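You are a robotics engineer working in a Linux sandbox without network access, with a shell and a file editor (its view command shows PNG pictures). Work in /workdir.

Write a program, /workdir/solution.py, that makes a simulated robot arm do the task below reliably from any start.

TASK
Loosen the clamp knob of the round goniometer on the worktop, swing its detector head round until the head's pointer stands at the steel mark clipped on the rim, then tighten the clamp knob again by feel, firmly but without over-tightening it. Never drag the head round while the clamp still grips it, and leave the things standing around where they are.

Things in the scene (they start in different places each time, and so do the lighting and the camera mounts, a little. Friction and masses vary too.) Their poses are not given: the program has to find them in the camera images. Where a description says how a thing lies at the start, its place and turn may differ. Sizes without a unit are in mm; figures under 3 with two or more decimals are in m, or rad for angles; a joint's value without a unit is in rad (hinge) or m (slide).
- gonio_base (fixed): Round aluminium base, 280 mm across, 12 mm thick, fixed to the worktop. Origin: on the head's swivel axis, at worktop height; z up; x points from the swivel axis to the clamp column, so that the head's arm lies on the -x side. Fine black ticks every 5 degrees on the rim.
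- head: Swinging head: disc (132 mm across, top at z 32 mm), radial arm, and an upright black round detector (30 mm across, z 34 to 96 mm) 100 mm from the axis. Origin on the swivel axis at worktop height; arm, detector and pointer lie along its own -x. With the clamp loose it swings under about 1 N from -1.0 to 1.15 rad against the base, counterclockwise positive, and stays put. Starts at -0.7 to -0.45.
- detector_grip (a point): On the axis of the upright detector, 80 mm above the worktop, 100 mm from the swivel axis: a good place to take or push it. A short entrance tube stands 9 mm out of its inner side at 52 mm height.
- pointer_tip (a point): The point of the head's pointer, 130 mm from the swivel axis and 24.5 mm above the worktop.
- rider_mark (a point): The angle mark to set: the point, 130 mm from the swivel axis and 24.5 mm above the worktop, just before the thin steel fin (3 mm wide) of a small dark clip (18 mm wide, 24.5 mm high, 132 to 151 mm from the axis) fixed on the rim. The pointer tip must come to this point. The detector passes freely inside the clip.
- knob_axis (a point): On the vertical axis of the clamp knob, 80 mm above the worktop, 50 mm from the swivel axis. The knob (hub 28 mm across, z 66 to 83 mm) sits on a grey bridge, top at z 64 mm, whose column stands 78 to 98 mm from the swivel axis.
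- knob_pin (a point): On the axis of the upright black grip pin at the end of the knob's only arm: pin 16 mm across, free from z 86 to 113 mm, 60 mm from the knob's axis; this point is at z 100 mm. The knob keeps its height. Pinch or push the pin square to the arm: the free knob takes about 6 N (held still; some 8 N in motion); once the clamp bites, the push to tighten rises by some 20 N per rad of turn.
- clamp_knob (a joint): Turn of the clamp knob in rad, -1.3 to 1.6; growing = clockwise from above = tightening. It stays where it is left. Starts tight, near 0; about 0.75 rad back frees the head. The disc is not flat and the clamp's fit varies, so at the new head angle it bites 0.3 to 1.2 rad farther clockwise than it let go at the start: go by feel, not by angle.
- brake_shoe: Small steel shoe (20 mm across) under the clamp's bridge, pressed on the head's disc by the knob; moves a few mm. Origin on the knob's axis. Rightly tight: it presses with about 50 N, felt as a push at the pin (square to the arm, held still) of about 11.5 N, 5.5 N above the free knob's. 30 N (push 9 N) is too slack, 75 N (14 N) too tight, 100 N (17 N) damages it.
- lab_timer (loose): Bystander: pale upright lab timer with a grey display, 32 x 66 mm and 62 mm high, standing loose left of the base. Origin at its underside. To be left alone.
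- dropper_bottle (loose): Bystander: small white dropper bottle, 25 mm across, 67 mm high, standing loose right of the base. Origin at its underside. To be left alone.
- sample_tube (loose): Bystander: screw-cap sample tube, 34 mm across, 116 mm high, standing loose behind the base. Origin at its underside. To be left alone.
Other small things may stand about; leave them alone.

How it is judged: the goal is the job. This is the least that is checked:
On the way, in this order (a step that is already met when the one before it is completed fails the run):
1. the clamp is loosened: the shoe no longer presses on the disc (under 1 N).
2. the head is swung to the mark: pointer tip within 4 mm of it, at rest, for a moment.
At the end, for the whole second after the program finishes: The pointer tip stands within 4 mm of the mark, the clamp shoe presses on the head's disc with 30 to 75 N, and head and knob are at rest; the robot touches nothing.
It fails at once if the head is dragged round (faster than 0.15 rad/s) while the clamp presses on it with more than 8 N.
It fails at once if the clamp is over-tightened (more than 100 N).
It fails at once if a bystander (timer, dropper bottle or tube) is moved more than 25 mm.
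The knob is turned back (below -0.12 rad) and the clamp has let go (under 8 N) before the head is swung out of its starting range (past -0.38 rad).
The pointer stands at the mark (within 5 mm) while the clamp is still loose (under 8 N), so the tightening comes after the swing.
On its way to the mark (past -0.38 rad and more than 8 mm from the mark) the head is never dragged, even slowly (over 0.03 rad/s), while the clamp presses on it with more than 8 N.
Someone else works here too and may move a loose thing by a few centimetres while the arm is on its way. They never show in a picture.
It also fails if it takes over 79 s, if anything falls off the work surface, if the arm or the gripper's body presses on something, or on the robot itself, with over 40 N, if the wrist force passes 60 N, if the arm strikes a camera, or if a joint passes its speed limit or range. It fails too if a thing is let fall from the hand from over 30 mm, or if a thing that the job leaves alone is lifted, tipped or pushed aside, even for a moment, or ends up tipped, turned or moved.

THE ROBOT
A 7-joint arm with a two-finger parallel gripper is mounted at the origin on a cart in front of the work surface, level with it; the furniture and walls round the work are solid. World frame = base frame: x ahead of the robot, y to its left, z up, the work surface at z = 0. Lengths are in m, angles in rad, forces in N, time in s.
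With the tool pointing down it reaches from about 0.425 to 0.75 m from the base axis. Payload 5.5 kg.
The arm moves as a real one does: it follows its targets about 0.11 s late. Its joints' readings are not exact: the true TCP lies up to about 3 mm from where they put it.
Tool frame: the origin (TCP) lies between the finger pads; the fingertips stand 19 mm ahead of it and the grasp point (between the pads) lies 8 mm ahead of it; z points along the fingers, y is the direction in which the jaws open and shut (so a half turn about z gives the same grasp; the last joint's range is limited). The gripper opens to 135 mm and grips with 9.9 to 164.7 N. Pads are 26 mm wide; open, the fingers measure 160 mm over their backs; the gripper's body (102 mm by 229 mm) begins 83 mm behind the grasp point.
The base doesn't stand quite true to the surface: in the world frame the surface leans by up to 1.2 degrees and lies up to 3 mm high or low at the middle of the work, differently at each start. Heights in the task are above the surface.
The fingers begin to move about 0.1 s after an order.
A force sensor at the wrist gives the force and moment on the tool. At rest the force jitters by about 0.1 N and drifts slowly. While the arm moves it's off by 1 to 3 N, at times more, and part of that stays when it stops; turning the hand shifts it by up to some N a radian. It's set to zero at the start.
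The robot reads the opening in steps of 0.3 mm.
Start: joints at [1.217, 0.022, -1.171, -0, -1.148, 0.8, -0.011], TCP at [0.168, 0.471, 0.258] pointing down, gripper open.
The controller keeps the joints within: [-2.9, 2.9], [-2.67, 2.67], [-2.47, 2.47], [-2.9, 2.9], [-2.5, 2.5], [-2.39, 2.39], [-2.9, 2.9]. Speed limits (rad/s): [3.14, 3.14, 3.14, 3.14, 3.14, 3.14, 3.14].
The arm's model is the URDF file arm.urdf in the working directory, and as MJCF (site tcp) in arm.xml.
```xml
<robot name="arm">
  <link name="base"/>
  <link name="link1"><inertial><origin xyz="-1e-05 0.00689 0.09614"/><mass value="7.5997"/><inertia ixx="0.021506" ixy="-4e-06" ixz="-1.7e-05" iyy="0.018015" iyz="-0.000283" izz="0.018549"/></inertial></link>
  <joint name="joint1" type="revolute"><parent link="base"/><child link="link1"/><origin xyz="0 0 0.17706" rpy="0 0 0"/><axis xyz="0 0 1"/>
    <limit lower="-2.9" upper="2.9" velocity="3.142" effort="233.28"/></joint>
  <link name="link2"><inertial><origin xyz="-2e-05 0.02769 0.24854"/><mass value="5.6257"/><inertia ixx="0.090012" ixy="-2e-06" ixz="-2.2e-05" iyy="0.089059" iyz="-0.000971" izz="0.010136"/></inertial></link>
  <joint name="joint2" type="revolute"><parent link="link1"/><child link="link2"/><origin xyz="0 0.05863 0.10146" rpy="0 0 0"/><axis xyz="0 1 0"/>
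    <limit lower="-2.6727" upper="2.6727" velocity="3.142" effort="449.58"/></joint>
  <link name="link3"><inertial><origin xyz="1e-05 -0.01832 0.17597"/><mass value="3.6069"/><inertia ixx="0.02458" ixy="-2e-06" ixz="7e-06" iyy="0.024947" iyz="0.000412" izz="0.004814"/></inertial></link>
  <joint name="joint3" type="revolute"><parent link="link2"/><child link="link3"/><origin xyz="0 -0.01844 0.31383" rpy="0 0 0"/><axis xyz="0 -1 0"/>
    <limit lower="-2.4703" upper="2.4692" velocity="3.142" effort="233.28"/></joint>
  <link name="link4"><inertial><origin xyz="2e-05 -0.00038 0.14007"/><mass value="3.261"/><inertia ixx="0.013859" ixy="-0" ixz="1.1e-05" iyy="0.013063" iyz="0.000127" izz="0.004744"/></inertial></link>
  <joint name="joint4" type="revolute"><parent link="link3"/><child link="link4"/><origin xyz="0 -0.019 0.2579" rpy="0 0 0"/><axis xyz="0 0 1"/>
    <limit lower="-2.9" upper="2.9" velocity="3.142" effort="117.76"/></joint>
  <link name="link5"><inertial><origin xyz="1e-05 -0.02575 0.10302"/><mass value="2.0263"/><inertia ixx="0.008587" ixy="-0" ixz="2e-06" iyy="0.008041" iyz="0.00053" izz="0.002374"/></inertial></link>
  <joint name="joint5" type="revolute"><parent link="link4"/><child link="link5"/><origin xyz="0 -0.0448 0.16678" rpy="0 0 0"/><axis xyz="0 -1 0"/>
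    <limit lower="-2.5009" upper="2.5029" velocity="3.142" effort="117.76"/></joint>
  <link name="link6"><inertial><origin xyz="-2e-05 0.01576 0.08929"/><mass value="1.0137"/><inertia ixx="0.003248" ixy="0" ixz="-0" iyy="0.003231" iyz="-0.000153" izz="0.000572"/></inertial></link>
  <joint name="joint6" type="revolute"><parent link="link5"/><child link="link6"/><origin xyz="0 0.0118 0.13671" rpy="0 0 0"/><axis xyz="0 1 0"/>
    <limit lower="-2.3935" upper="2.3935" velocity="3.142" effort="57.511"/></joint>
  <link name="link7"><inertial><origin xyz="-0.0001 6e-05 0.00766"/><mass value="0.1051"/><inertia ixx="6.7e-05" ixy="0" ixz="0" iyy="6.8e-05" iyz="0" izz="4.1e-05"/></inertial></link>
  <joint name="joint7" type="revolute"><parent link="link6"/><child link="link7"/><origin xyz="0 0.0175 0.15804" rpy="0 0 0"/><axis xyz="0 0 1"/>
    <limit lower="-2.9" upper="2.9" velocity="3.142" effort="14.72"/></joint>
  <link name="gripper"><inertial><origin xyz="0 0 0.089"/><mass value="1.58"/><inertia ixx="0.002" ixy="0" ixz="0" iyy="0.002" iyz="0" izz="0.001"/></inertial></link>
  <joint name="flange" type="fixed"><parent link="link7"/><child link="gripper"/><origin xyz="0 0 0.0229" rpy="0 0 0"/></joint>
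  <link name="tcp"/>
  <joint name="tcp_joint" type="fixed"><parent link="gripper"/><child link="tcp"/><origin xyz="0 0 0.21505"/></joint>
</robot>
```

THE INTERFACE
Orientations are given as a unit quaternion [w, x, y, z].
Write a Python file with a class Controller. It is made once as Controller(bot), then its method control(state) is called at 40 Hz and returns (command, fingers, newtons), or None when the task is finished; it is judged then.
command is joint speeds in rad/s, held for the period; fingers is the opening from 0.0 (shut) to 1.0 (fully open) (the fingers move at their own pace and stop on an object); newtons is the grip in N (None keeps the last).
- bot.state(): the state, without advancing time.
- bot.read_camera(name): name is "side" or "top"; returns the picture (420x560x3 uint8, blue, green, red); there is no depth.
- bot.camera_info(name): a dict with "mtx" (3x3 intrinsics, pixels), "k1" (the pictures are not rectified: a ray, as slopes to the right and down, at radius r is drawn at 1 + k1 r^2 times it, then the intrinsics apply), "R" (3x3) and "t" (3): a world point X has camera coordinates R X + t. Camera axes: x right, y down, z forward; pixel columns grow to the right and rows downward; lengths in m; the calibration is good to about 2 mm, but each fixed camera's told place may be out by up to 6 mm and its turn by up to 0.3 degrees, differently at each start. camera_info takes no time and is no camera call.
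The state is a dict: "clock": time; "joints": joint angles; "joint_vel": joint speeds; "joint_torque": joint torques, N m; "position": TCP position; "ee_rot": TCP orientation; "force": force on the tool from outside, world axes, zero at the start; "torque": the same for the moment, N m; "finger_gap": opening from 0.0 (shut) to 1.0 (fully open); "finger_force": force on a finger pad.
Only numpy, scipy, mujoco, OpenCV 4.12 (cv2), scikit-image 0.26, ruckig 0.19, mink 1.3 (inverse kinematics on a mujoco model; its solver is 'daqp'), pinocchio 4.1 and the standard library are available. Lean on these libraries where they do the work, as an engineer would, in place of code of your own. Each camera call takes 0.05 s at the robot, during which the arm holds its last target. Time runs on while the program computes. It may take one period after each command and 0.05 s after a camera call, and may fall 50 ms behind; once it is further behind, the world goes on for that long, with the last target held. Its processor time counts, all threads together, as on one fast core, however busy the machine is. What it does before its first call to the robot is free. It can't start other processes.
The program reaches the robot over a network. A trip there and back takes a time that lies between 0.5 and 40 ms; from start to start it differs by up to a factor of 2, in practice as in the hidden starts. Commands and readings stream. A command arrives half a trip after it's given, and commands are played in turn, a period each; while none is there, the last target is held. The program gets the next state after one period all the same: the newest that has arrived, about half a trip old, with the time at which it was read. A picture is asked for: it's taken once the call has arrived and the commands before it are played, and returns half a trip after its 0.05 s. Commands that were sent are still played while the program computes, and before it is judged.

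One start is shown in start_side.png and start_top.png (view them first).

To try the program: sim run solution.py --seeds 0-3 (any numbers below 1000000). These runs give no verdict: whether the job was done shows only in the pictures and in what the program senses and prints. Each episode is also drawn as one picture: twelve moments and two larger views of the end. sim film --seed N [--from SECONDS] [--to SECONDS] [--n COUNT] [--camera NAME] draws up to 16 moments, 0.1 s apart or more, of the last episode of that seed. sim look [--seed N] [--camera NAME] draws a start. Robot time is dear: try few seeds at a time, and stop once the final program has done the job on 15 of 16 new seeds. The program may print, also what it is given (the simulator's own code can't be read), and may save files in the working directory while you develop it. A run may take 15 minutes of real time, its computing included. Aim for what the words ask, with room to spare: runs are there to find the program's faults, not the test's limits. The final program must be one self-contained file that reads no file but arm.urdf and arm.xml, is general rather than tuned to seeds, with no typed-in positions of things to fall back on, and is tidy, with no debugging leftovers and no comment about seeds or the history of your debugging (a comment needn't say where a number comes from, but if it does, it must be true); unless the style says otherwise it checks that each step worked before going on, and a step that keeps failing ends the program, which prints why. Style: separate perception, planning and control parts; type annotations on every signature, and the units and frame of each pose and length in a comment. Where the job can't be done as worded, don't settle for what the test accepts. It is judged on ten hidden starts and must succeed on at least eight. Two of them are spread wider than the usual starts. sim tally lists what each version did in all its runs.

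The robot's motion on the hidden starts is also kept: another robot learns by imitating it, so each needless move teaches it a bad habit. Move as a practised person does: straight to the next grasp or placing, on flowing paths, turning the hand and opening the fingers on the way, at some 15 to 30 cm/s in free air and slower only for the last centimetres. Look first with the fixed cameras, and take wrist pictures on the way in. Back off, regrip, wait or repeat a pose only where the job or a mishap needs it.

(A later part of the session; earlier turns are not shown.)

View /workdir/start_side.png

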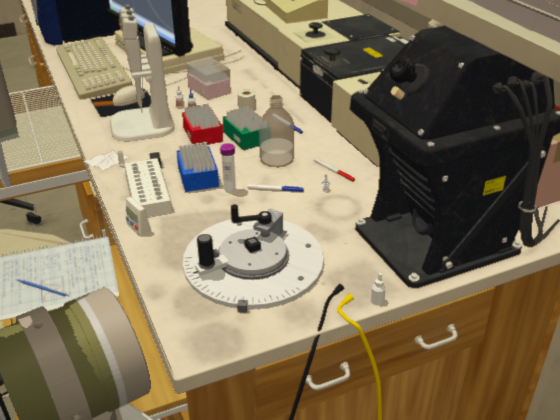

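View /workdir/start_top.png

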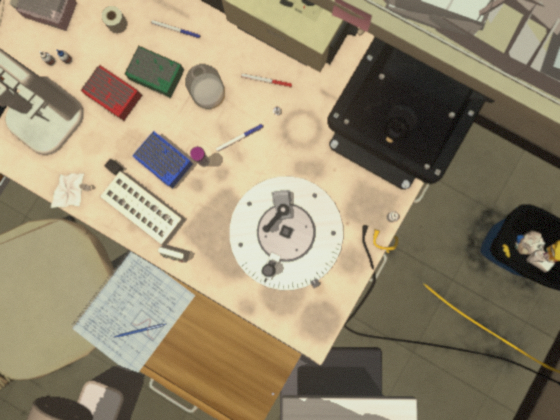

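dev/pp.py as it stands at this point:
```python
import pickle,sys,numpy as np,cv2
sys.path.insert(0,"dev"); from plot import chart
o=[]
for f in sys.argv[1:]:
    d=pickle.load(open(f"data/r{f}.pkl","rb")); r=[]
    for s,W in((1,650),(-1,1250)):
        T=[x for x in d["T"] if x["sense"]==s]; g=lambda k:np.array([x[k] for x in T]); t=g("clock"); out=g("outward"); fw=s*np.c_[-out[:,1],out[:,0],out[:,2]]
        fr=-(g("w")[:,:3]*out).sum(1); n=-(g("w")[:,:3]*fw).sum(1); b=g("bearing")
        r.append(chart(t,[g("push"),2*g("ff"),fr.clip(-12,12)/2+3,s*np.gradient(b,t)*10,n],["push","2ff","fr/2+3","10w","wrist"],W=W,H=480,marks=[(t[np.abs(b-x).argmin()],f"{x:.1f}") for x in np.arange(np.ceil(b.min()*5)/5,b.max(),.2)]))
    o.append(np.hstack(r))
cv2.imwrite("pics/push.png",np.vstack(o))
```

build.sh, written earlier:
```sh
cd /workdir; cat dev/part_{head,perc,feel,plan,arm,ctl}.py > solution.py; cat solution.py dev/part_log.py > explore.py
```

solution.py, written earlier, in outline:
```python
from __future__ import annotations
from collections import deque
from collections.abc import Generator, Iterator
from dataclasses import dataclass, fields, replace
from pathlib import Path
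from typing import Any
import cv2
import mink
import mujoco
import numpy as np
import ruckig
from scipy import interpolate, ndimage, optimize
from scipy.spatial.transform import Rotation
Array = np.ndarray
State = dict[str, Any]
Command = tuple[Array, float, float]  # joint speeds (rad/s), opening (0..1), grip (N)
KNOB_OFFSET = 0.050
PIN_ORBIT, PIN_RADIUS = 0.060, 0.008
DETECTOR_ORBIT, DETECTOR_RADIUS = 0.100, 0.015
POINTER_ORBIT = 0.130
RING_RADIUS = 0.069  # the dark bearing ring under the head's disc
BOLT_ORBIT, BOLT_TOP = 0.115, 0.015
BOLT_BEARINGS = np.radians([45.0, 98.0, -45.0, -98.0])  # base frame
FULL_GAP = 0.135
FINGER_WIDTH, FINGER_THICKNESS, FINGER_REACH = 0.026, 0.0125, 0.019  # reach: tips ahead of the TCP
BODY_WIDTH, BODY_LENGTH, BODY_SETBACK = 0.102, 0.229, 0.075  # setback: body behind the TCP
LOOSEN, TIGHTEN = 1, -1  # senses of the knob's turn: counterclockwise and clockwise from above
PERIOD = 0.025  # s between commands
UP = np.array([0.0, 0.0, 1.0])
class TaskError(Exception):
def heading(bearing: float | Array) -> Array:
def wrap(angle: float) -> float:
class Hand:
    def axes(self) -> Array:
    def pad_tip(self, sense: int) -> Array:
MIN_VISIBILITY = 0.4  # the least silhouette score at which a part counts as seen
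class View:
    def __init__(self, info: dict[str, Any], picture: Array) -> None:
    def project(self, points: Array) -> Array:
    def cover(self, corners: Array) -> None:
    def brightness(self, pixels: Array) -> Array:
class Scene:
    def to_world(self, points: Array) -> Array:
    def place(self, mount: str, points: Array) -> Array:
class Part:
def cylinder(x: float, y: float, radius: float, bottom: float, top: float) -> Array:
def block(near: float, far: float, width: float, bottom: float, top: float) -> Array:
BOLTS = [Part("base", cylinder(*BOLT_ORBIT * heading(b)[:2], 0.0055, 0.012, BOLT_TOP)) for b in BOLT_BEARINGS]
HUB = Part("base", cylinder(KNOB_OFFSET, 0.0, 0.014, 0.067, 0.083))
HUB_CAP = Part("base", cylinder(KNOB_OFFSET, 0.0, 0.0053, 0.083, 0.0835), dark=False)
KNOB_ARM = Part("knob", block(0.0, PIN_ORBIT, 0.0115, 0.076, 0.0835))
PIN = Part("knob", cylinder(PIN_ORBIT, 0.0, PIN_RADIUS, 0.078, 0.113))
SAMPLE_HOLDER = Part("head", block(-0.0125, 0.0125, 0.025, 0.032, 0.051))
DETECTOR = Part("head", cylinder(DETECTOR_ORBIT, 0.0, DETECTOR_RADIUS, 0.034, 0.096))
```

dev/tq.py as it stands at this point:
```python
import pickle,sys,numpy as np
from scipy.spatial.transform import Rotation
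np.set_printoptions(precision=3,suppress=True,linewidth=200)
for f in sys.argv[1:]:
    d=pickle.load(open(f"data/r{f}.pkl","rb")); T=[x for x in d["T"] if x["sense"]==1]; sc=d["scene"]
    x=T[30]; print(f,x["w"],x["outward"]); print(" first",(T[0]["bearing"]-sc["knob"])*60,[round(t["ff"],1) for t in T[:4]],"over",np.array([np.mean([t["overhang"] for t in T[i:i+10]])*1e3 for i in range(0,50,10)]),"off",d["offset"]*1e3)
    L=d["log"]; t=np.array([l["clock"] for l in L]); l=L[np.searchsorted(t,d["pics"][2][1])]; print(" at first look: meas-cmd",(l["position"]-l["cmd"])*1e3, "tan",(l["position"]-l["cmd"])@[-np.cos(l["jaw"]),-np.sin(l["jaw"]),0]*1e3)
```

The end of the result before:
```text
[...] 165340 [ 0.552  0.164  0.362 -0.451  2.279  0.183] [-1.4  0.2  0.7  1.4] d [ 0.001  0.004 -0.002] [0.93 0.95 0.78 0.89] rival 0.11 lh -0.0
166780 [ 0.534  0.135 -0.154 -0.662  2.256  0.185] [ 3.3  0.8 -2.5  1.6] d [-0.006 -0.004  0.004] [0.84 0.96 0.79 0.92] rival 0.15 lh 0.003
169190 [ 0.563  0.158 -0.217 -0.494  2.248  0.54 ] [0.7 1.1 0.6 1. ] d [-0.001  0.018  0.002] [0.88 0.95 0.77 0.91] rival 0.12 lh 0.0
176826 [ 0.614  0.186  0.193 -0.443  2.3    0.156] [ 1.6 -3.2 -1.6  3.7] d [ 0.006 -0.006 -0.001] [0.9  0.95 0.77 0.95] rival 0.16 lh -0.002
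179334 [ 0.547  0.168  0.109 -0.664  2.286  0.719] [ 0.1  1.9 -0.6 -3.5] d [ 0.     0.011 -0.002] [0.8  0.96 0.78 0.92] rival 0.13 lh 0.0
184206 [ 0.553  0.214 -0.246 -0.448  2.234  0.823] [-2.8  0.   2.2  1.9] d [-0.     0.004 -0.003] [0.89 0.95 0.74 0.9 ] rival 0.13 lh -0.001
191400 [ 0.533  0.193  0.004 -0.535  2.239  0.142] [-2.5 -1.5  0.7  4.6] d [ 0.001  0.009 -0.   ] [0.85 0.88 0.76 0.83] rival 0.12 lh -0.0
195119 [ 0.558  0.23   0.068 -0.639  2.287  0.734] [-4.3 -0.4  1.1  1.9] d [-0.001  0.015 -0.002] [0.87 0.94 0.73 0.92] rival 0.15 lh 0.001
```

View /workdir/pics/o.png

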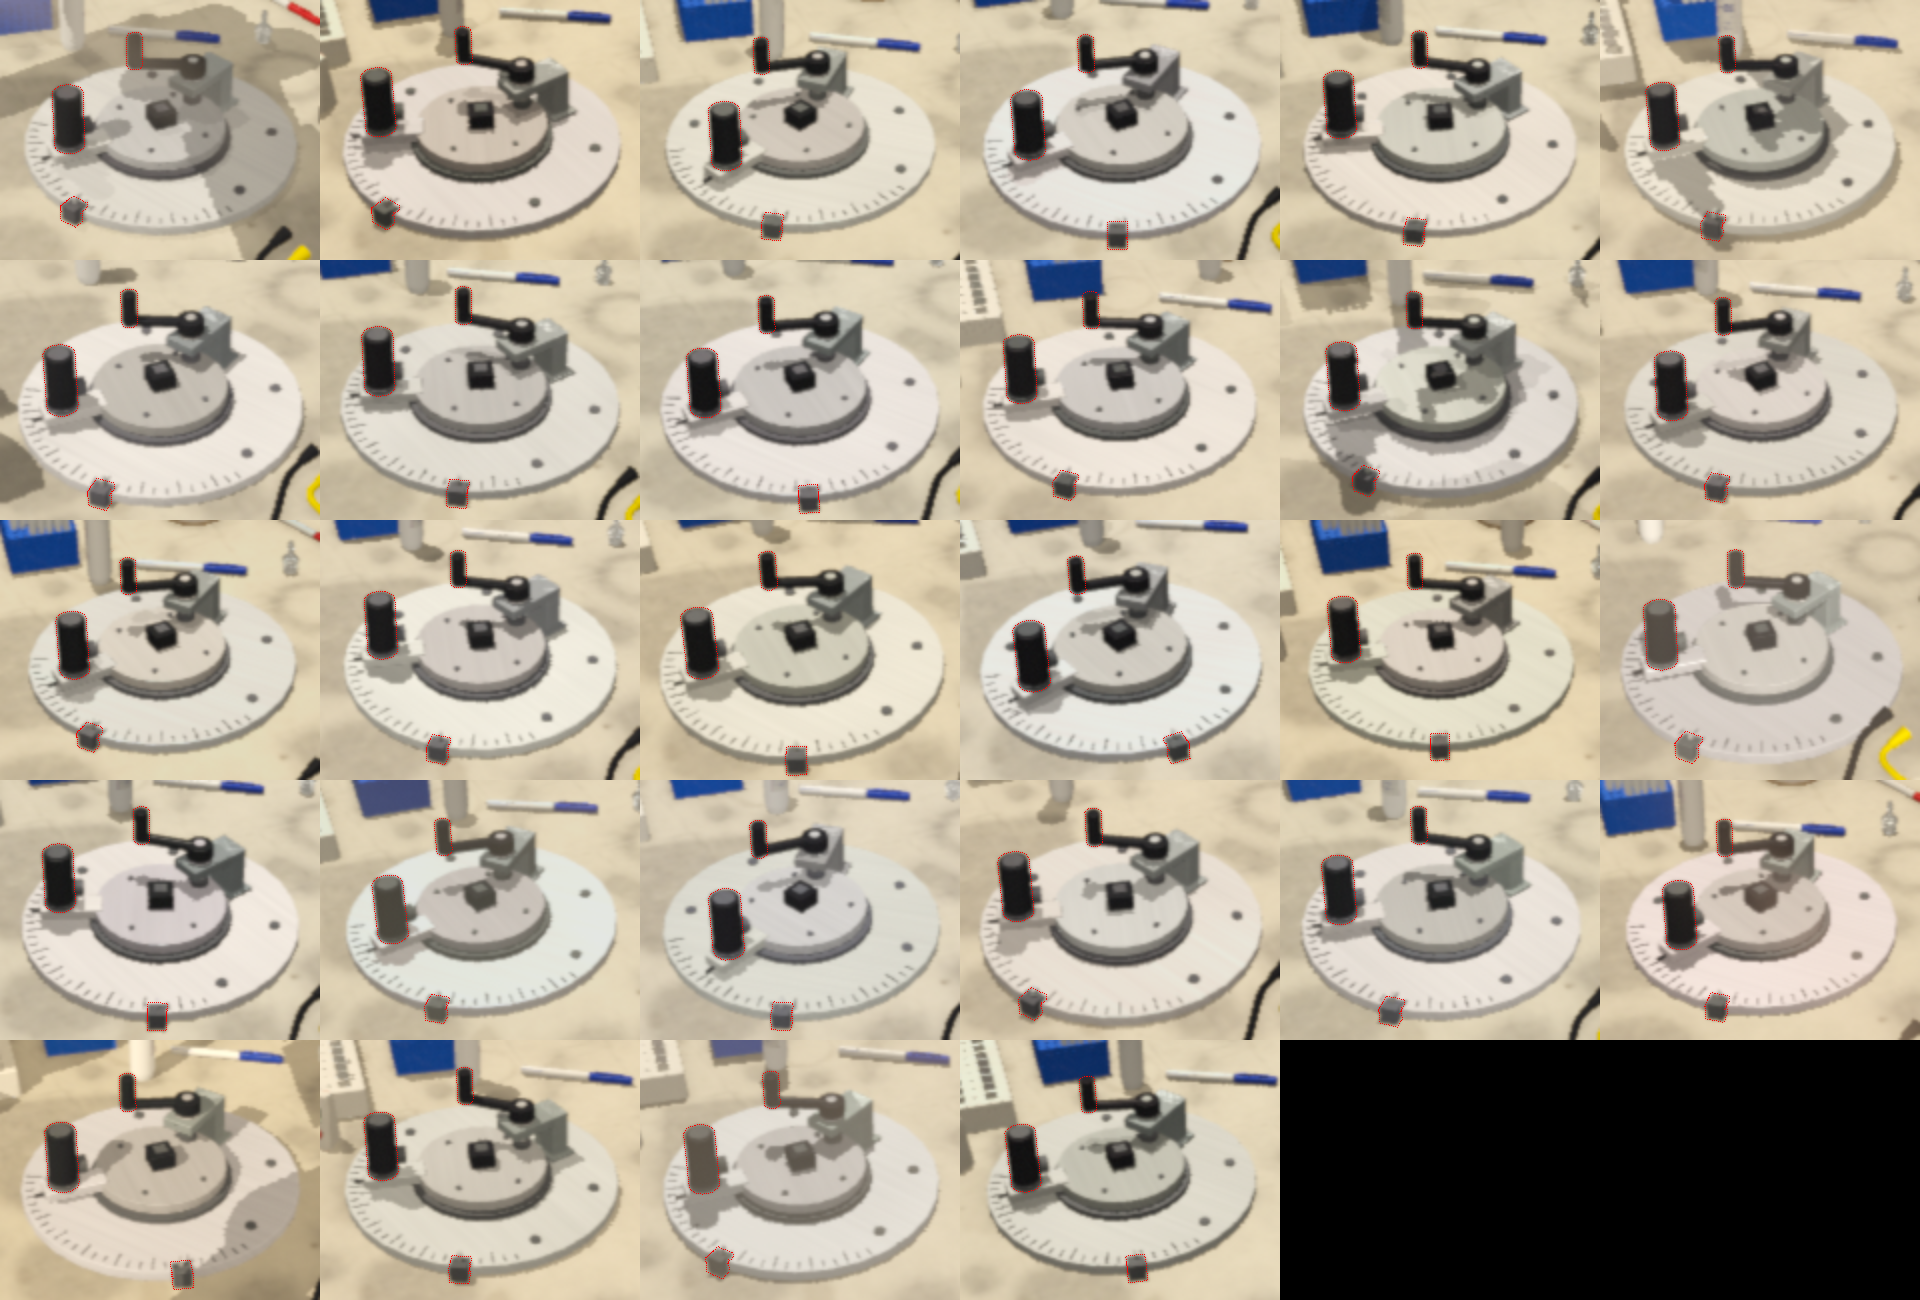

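```bash
cd /workdir; python3 - <<'E'
p=open("dev/part_log.py").read()
p+='''
_lh=locate_head
def locate_head(v,sc):
    h=_lh(v,sc); sc=replace(sc,head=h); print(f"  vis {visibility([v],sc,[DETECTOR]):.2f} n {len(outlines(v,sc,[DETECTOR])[0].pixels)}",end=" "); return h
'''
open("dev/part_log.py","w").write(p)
E
bash dev/build.sh; sim run explore.py --seeds 100-105 | grep -v drawn | tee /tmp/o.txt; python3 dev/pp.py $(grep -o 'log [0-9]*' /tmp/o.txt | cut -d' ' -f2 | head -3); cp pics/push.png pics/push2.png;  python3 dev/pp.py $(grep -o 'log [0-9]*' /tmp/o.txt | cut -d' ' -f2 | tail -3)
```

View /workdir/pics/push2.png

View /workdir/pics/push.png

```text
seed 100: ran (18.98 s, 0.25 s of it while the program computed)
  peaks (forces smoothed over 0.04 s; joint_speed as a share of its limit): {'wrist_N': 20.4, 'joint_speed': 0.56}
  printed:
      vis 0.95 n 45 t=8.87 miss 3.31 excess 0.79
      vis 0.94 n 43 t=10.57 miss -0.14 excess -0.49
      vis 0.92 n 94 t=12.33 miss -0.54 excess 1.73
      vis 0.93 n 94 t=17.62 miss -0.39 excess -0.38
    Done: pointer 0.4 mm from the mark, push 4.9 N above the free knob's.
    log 118523 offset [-3.7  1.8  0. ] base [ 0.54   0.184 -0.31   0.29 ]
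seed 101: ran (18.66 s, 0.26 s of it while the program computed)
  peaks (forces smoothed over 0.04 s; joint_speed as a share of its limit): {'wrist_N': 20.66, 'joint_speed': 0.49}
  printed:
      vis 0.88 n 47 t=9.55 miss 1.14 excess 0.45
      vis 0.77 n 93 t=11.31 miss 1.47 excess 0.43
      vis 0.82 n 93 t=17.29 miss 1.54 excess -1.11
    Done: pointer 1.5 mm from the mark, push 5.1 N above the free knob's.
    log 128517 offset [-1.5  3.3  0. ] base [ 0.583  0.18  -0.195  0.713]
seed 102: ran (17.98 s, 0.26 s of it while the program computed)
  peaks (forces smoothed over 0.04 s; joint_speed as a share of its limit): {'wrist_N': 22.13, 'joint_speed': 0.51}
  printed:
      vis 0.91 n 43 t=8.44 miss 3.26 excess 0.20
      vis 0.90 n 41 t=9.90 miss -0.33 excess -0.39
      vis 0.85 n 93 t=11.64 miss -0.23 excess -2.13
      vis 0.86 n 93 t=16.62 miss -0.01 excess -0.01
    Done: pointer 0.0 mm from the mark, push 5.3 N above the free knob's.
    log 191400 offset [-2.1  2.7  0. ] base [0.533 0.193 0.004 0.142]
seed 103: ran (20.09 s, 0.26 s of it while the program computed)
  peaks (forces smoothed over 0.04 s; joint_speed as a share of its limit): {'wrist_N': 20.3, 'joint_speed': 0.5}
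  printed:
      vis 0.94 n 42 t=9.47 miss 1.87 excess 0.51
      vis 0.93 n 42 t=11.14 miss -0.55 excess -0.76
      vis 0.92 n 95 t=12.93 miss -1.20 excess 0.92
      vis 0.94 n 95 t=18.73 miss -1.20 excess 0.08
    Done: pointer 1.2 mm from the mark, push 5.3 N above the free knob's.
    log 149324 offset [ 2.8 -8.1  0. ] base [0.526 0.184 0.302 0.743]
seed 104: ran (19.64 s, 0.24 s of it while the program computed)
  peaks (forces smoothed over 0.04 s; joint_speed as a share of its limit): {'wrist_N': 19.19, 'joint_speed': 0.5}
  printed:
      vis 0.93 n 44 t=9.10 miss 1.93 excess -0.01
      vis 0.93 n 44 t=10.81 miss -0.75 excess -0.69
      vis 0.88 n 94 t=12.57 miss -1.12 excess -1.96
      vis 0.94 n 94 t=18.28 miss -1.29 excess 0.42
    Done: pointer 1.3 mm from the mark, push 5.4 N above the free knob's.
    log 169190 offset [ 4.5 -1.7  0. ] base [ 0.563  0.158 -0.217  0.54 ]
seed 105: ran (20.42 s, 0.23 s of it while the program computed)
  peaks (forces smoothed over 0.04 s; joint_speed as a share of its limit): {'wrist_N': 20.83, 'joint_speed': 0.5}
  printed:
      vis 0.66 n 50 t=9.54 miss 5.41 excess -0.26
      vis 0.59 n 49 t=11.41 miss -1.01 excess -0.41
      vis 0.69 n 91 t=13.17 miss -0.36 excess -2.49
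      vis 0.71 n 91 t=19.05 miss -0.58 excess -0.83
    Done: pointer 0.6 mm from the mark, push 5.3 N above the free knob's.
    log 195119 offset [-1.9 -0.1  0. ] base [0.558 0.23  0.068 0.733]
6 run
```

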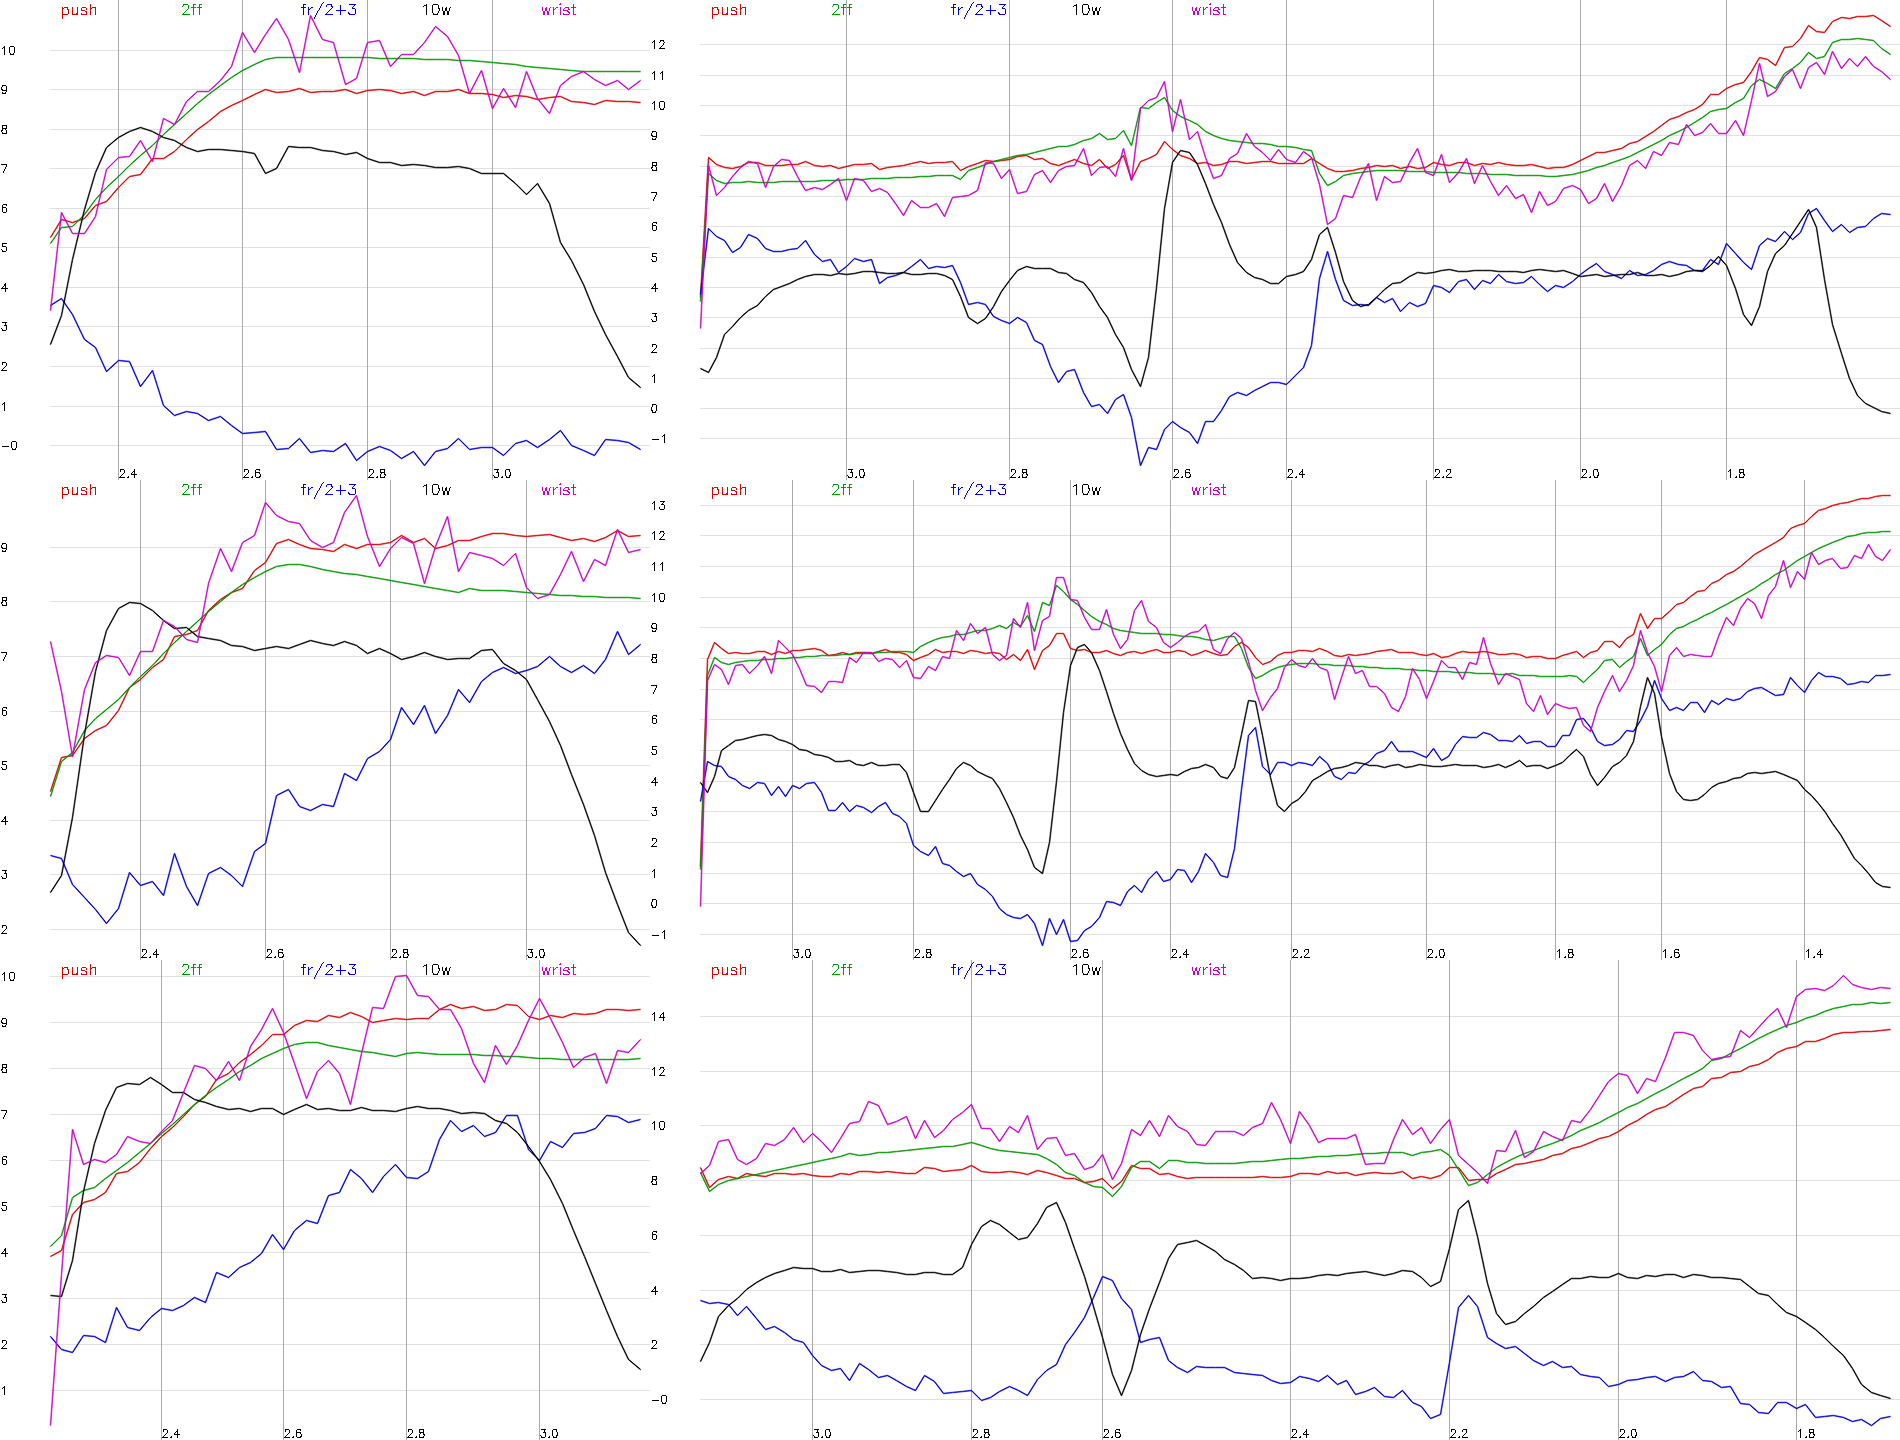

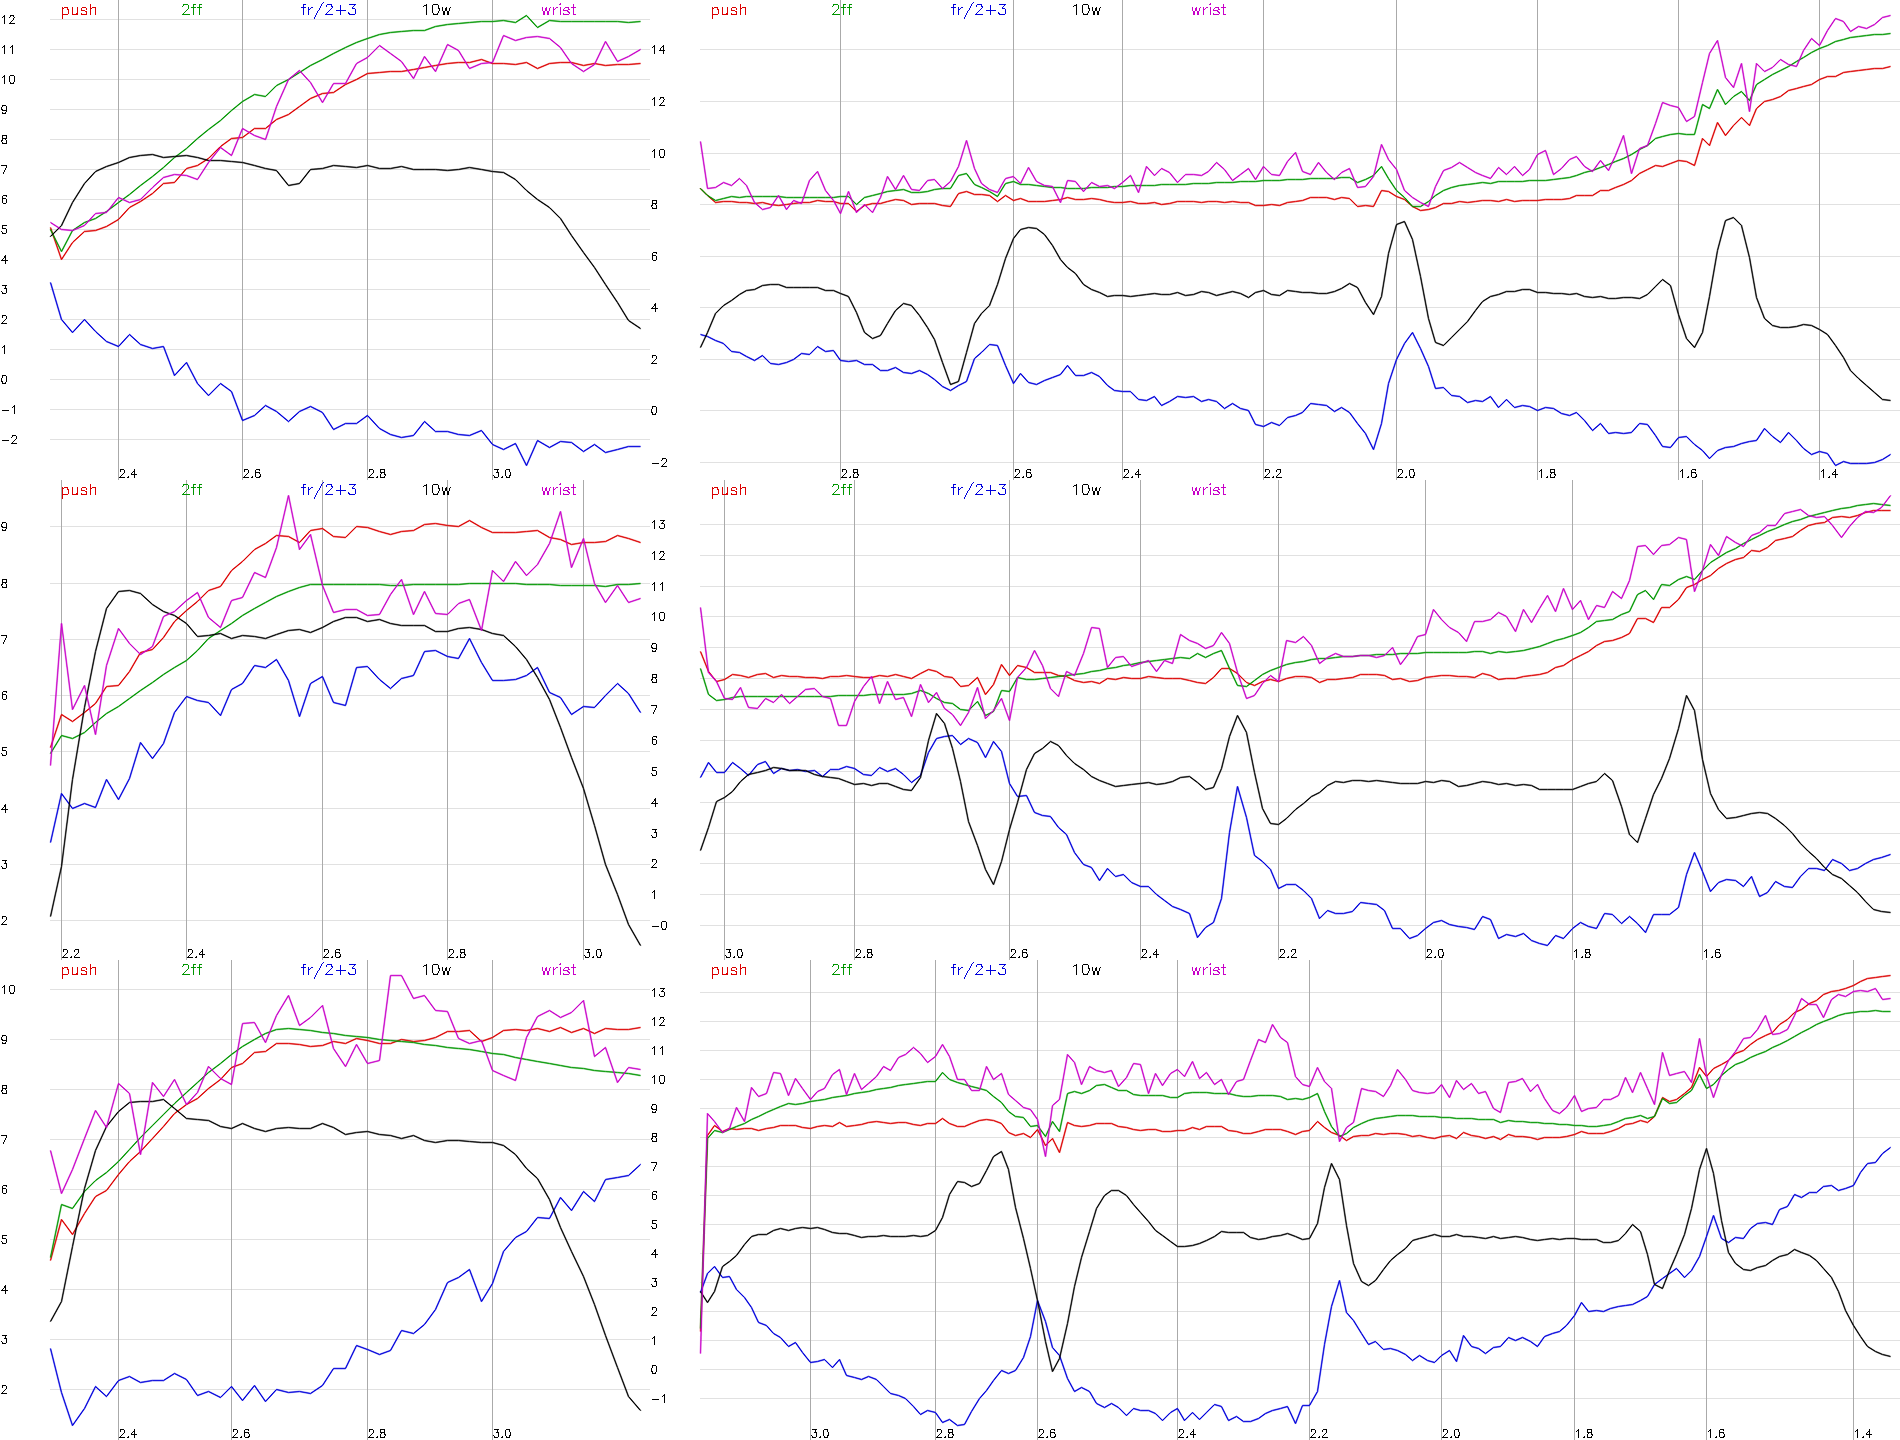

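```bash
cd /workdir; cat > dev/bias.py <<'E'
import sys,pickle; sys.path.insert(0,"."); from solution import *
np.set_printoptions(precision=1,suppress=True,linewidth=200); X=[];Y=[]
for f in sys.argv[1:]:
    d=pickle.load(open(f"data/r{f}.pkl","rb")); sc=Scene(**d["scene"]); L=d["log"]; t=np.array([l["clock"] for l in L])
    T=[x for x in d["T"] if x["sense"]==1]; T2=[x for x in d["T"] if x["sense"]==-1]
    mk=lambda b1,b2:[Touch(x["bearing"]+b1/60,0,x["outward"],x["overhang"]+b2/1e3) for x in T]
    off=felt_offset(sc,mk(0,0)); tm=heading(sc.yaw+sc.mark+np.pi/2)
    n,c,p,I=d["pics"][2]; l=L[np.argmin(abs(t-c))]; v=View(I,p); v.shift=d["shift"]
    for b in hand_bodies(Hand(l["position"]-off,l["jaw"],.03)): v.cover(b)
    h=locate_head(v,replace(sc,head=sc.mark)); e=(l["position"]-holding_detector(sc,h,0).position)@tm
    first=(T[0]["bearing"]-sc.knob)*60; tf=heading(sc.yaw+sc.knob+np.pi/2); e2=np.linalg.solve(np.array([tm,tf])[:,:2],[e*1e3,first])
    ov=[np.mean([x["overhang"]*1e3-x["outward"][:2]@e2 for x in T[i:i+12]]) for i in range(0,48,12)]
    fr=[np.mean([-x["w"][:3]@x["outward"] for x in T[i:i+12]]) for i in range(0,48,12)]
    a=(felt_offset(sc,mk(1,0))-off)@tm*1e3; b=(felt_offset(sc,mk(0,1))-off)@tm*1e3
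    print(f,"first",round(first,1),"true",round(e*1e3,1),"pred",round(off@tm*1e3,1),"sens",round(a,2),round(b,2),"e2",e2,"over resid",np.array(ov),"fr",np.array(fr),"2nd",round((T2[0]["bearing"]-sc.knob-T[-1]["bearing"]+T[0]["bearing"])*60,1))
    X.append([a,b]);Y.append((e-off@tm)*1e3)
X=np.array(X);Y=np.array(Y)
for c in([0],[1],[0,1]): k=np.linalg.lstsq(X[:,c],Y,rcond=None)[0]; print(c,k,Y-X[:,c]@k)
d=pickle.load(open("data/r195119.pkl","rb"))
for l in d["log"]:
    if 9.3<l["clock"]<11.5 and round(l["clock"]*40)%3==0: print(round(l["clock"],2),l["tag"],round((l["cmd"]-l["position"])@heading(l["jaw"])*1e3,1),(l["q"]-l["joints"])*1e3,l["force"])
E
python3 dev/bias.py 164059 149941 149428 118523 128517 191400 149324 169190 195119
```

```text
164059 first 4.2 true 0.0 pred 0.8 sens 0.86 -0.86 e2 [-4.7 -1.6] over resid [-1.9 -0.4  0.3 -0.7] fr [-3.1 -6.2 -8.7 -8.1] 2nd 2.6
149941 first 1.9 true 2.6 pred 2.2 sens 0.68 -0.99 e2 [-1.1 -2.6] over resid [-1.4  1.1  0.7  1.5] fr [-1.  -4.4 -6.7 -9.6] 2nd -0.8
149428 first 1.9 true 0.6 pred 0.2 sens 0.58 -1.03 e2 [-1.8 -0.7] over resid [-0.1 -0.5  1.4  0.6] fr [-0.3 -2.8 -5.6 -7.2] 2nd 0.8
118523 first 2.8 true -3.5 pred -1.7 sens 0.73 -0.97 e2 [-4.5  3.6] over resid [-2.  -1.2 -1.2 -1.7] fr [-1.5 -5.3 -6.3 -5.9] 2nd 3.3
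128517 first -0.1 true -4.0 pred -3.6 sens 0.37 -1.06 e2 [-1.9  3.5] over resid [ 0.8  0.1 -0.4 -1.8] fr [-0.4  0.9  4.6  7.4] 2nd 2.8
191400 first 0.3 true -5.3 pred -3.0 sens 0.77 -0.89 e2 [-4.2  4.8] over resid [ 0.1 -3.6 -2.7 -3.6] fr [-1.4  1.5  5.2  7.2] 2nd 2.7
149324 first 5.3 true 5.5 pred 6.4 sens 0.37 -1.08 e2 [ 1.9 -7.7] over resid [-2.1 -1.3 -0.5 -0.8] fr [ -3.   -7.4  -9.2 -10.3] 2nd -3.8
169190 first -3.3 true 1.5 pred 3.0 sens 0.45 -1.03 e2 [ 3.8 -0.3] over resid [-1.6 -1.7 -0.7 -2. ] fr [3.  6.3 6.7 6.6] 2nd -3.8
195119 first 2.0 true -5.7 pred -1.3 sens 0.39 -1.07 e2 [-5.4  2.6] over resid [-3.1 -2.5 -3.4 -6.8] fr [-1.9 -2.1 -0.1  3.9] 2nd 2.2
[0] [-1.8] [ 0.8  1.7  1.5 -0.4  0.3 -0.9 -0.2 -0.7 -3.7]
[1] [1.2] [ 0.3  1.7  1.7 -0.6  0.9 -1.2  0.4 -0.2 -3.1]
[0, 1] [0.6 1.6] [ 0.1  1.6  1.7 -0.7  1.  -1.4  0.6 -0.1 -3. ]
9.37 hold -0.3 [-0.   0.4 -0.4 -0.9  0.4  0.7 -0.7] [10.2 11.  12.3]
9.44 hold -0.2 [ 0.1  0.3 -0.4 -0.9  0.4  0.6 -0.3] [ 9.9 11.  13.7]
9.52 hold -0.3 [ 0.1  0.3 -0.4 -0.9  0.4  0.6 -0.2] [ 9.8 10.7 14.4]
9.68 swing -0.1 [ 0.4 -0.  -0.6 -0.9  0.3  0.5  2.3] [ 9.9 10.9 15.6]
9.76 swing 0.8 [ 1.8 -1.  -1.7 -0.9 -0.2  0.  11.8] [ 9.8 10.5 15.5]
9.83 swing 1.8 [ 3.7 -2.7 -3.2 -0.9 -0.8 -0.7 20.7] [ 8.9  7.9 15.6]
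9.91 swing 1.6 [ 3.3 -3.7 -3.5 -0.8 -0.7 -1.3 22.3] [ 7.6  5.8 16.9]
9.98 swing 0.6 [ 2.1 -3.  -2.4 -0.9 -0.2 -1.5 17.2] [10.3  9.3 14.2]
10.06 swing -0.3 [ 0.7 -1.8 -1.  -0.9  0.  -1.5  7.8] [11.6 10.5 12.3]
10.13 hold -0.7 [-0.1 -1.  -0.3 -0.9  0.  -1.5  2.3] [12.  11.3 10.1]
10.21 hold -0.8 [-0.2 -0.7  0.  -0.9 -0.  -1.4  0.6] [13.3 11.9  8.2]
10.28 hold -0.9 [-0.2 -0.6  0.1 -0.9 -0.  -1.4  0.2] [14.1 12.9  6.7]
10.36 hold -0.8 [-0.2 -0.5  0.3 -0.9  0.1 -1.   0.1] [11.2 11.3  8.1]
10.43 swing -0.8 [-0.2 -0.3  0.4 -0.9  0.1 -1.   0.1] [11.9 11.8  6.3]
10.51 swing -0.8 [-0.2 -0.3  0.4 -0.9  0.1 -1.   0.1] [12.1 11.6  5.3]
10.58 swing -0.8 [-0.2 -0.3  0.4 -0.9  0.1 -1.   0.1] [12.3 11.9  4.6]
10.66 swing -0.8 [-0.2 -0.3  0.4 -0.9  0.1 -1.   0.1] [12.  11.8  3.8]
10.73 swing -0.8 [-0.2 -0.2  0.4 -0.9  0.2 -0.7  0.1] [9.3 9.9 4.4]
10.81 swing -0.8 [-0.2 -0.2  0.4 -0.9  0.2 -0.7  0.1] [9.2 9.6 4. ]
10.88 swing -0.8 [-0.2 -0.2  0.4 -0.9  0.3 -0.7  0.1] [9.4 9.7 3. ]
10.96 swing -0.8 [-0.2 -0.2  0.4 -0.9  0.2 -0.7  0.1] [9.3 9.9 2.7]
11.03 swing -0.8 [-0.2 -0.2  0.4 -0.9  0.3 -0.7  0.1] [9.4 9.9 2. ]
11.11 swing -0.8 [-0.2 -0.2  0.4 -0.9  0.3 -0.7  0.1] [9.7 9.9 1.7]
11.18 swing -0.8 [-0.2 -0.2  0.4 -0.9  0.3 -0.7  0.1] [ 9.7 10.   1.4]
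11.26 swing -0.8 [-0.2 -0.1  0.4 -0.9  0.3 -0.7  0.1] [9.4 9.9 0.9]
11.33 swing -0.8 [-0.2 -0.1  0.4 -0.9  0.4 -0.4  0.1] [6.9 7.7 2.5]
11.41 hold -0.4 [-0.2 -0.1  0.4 -0.2  0.3 -0.3  0.1] [ 8.8 10.7 -0.1]
```

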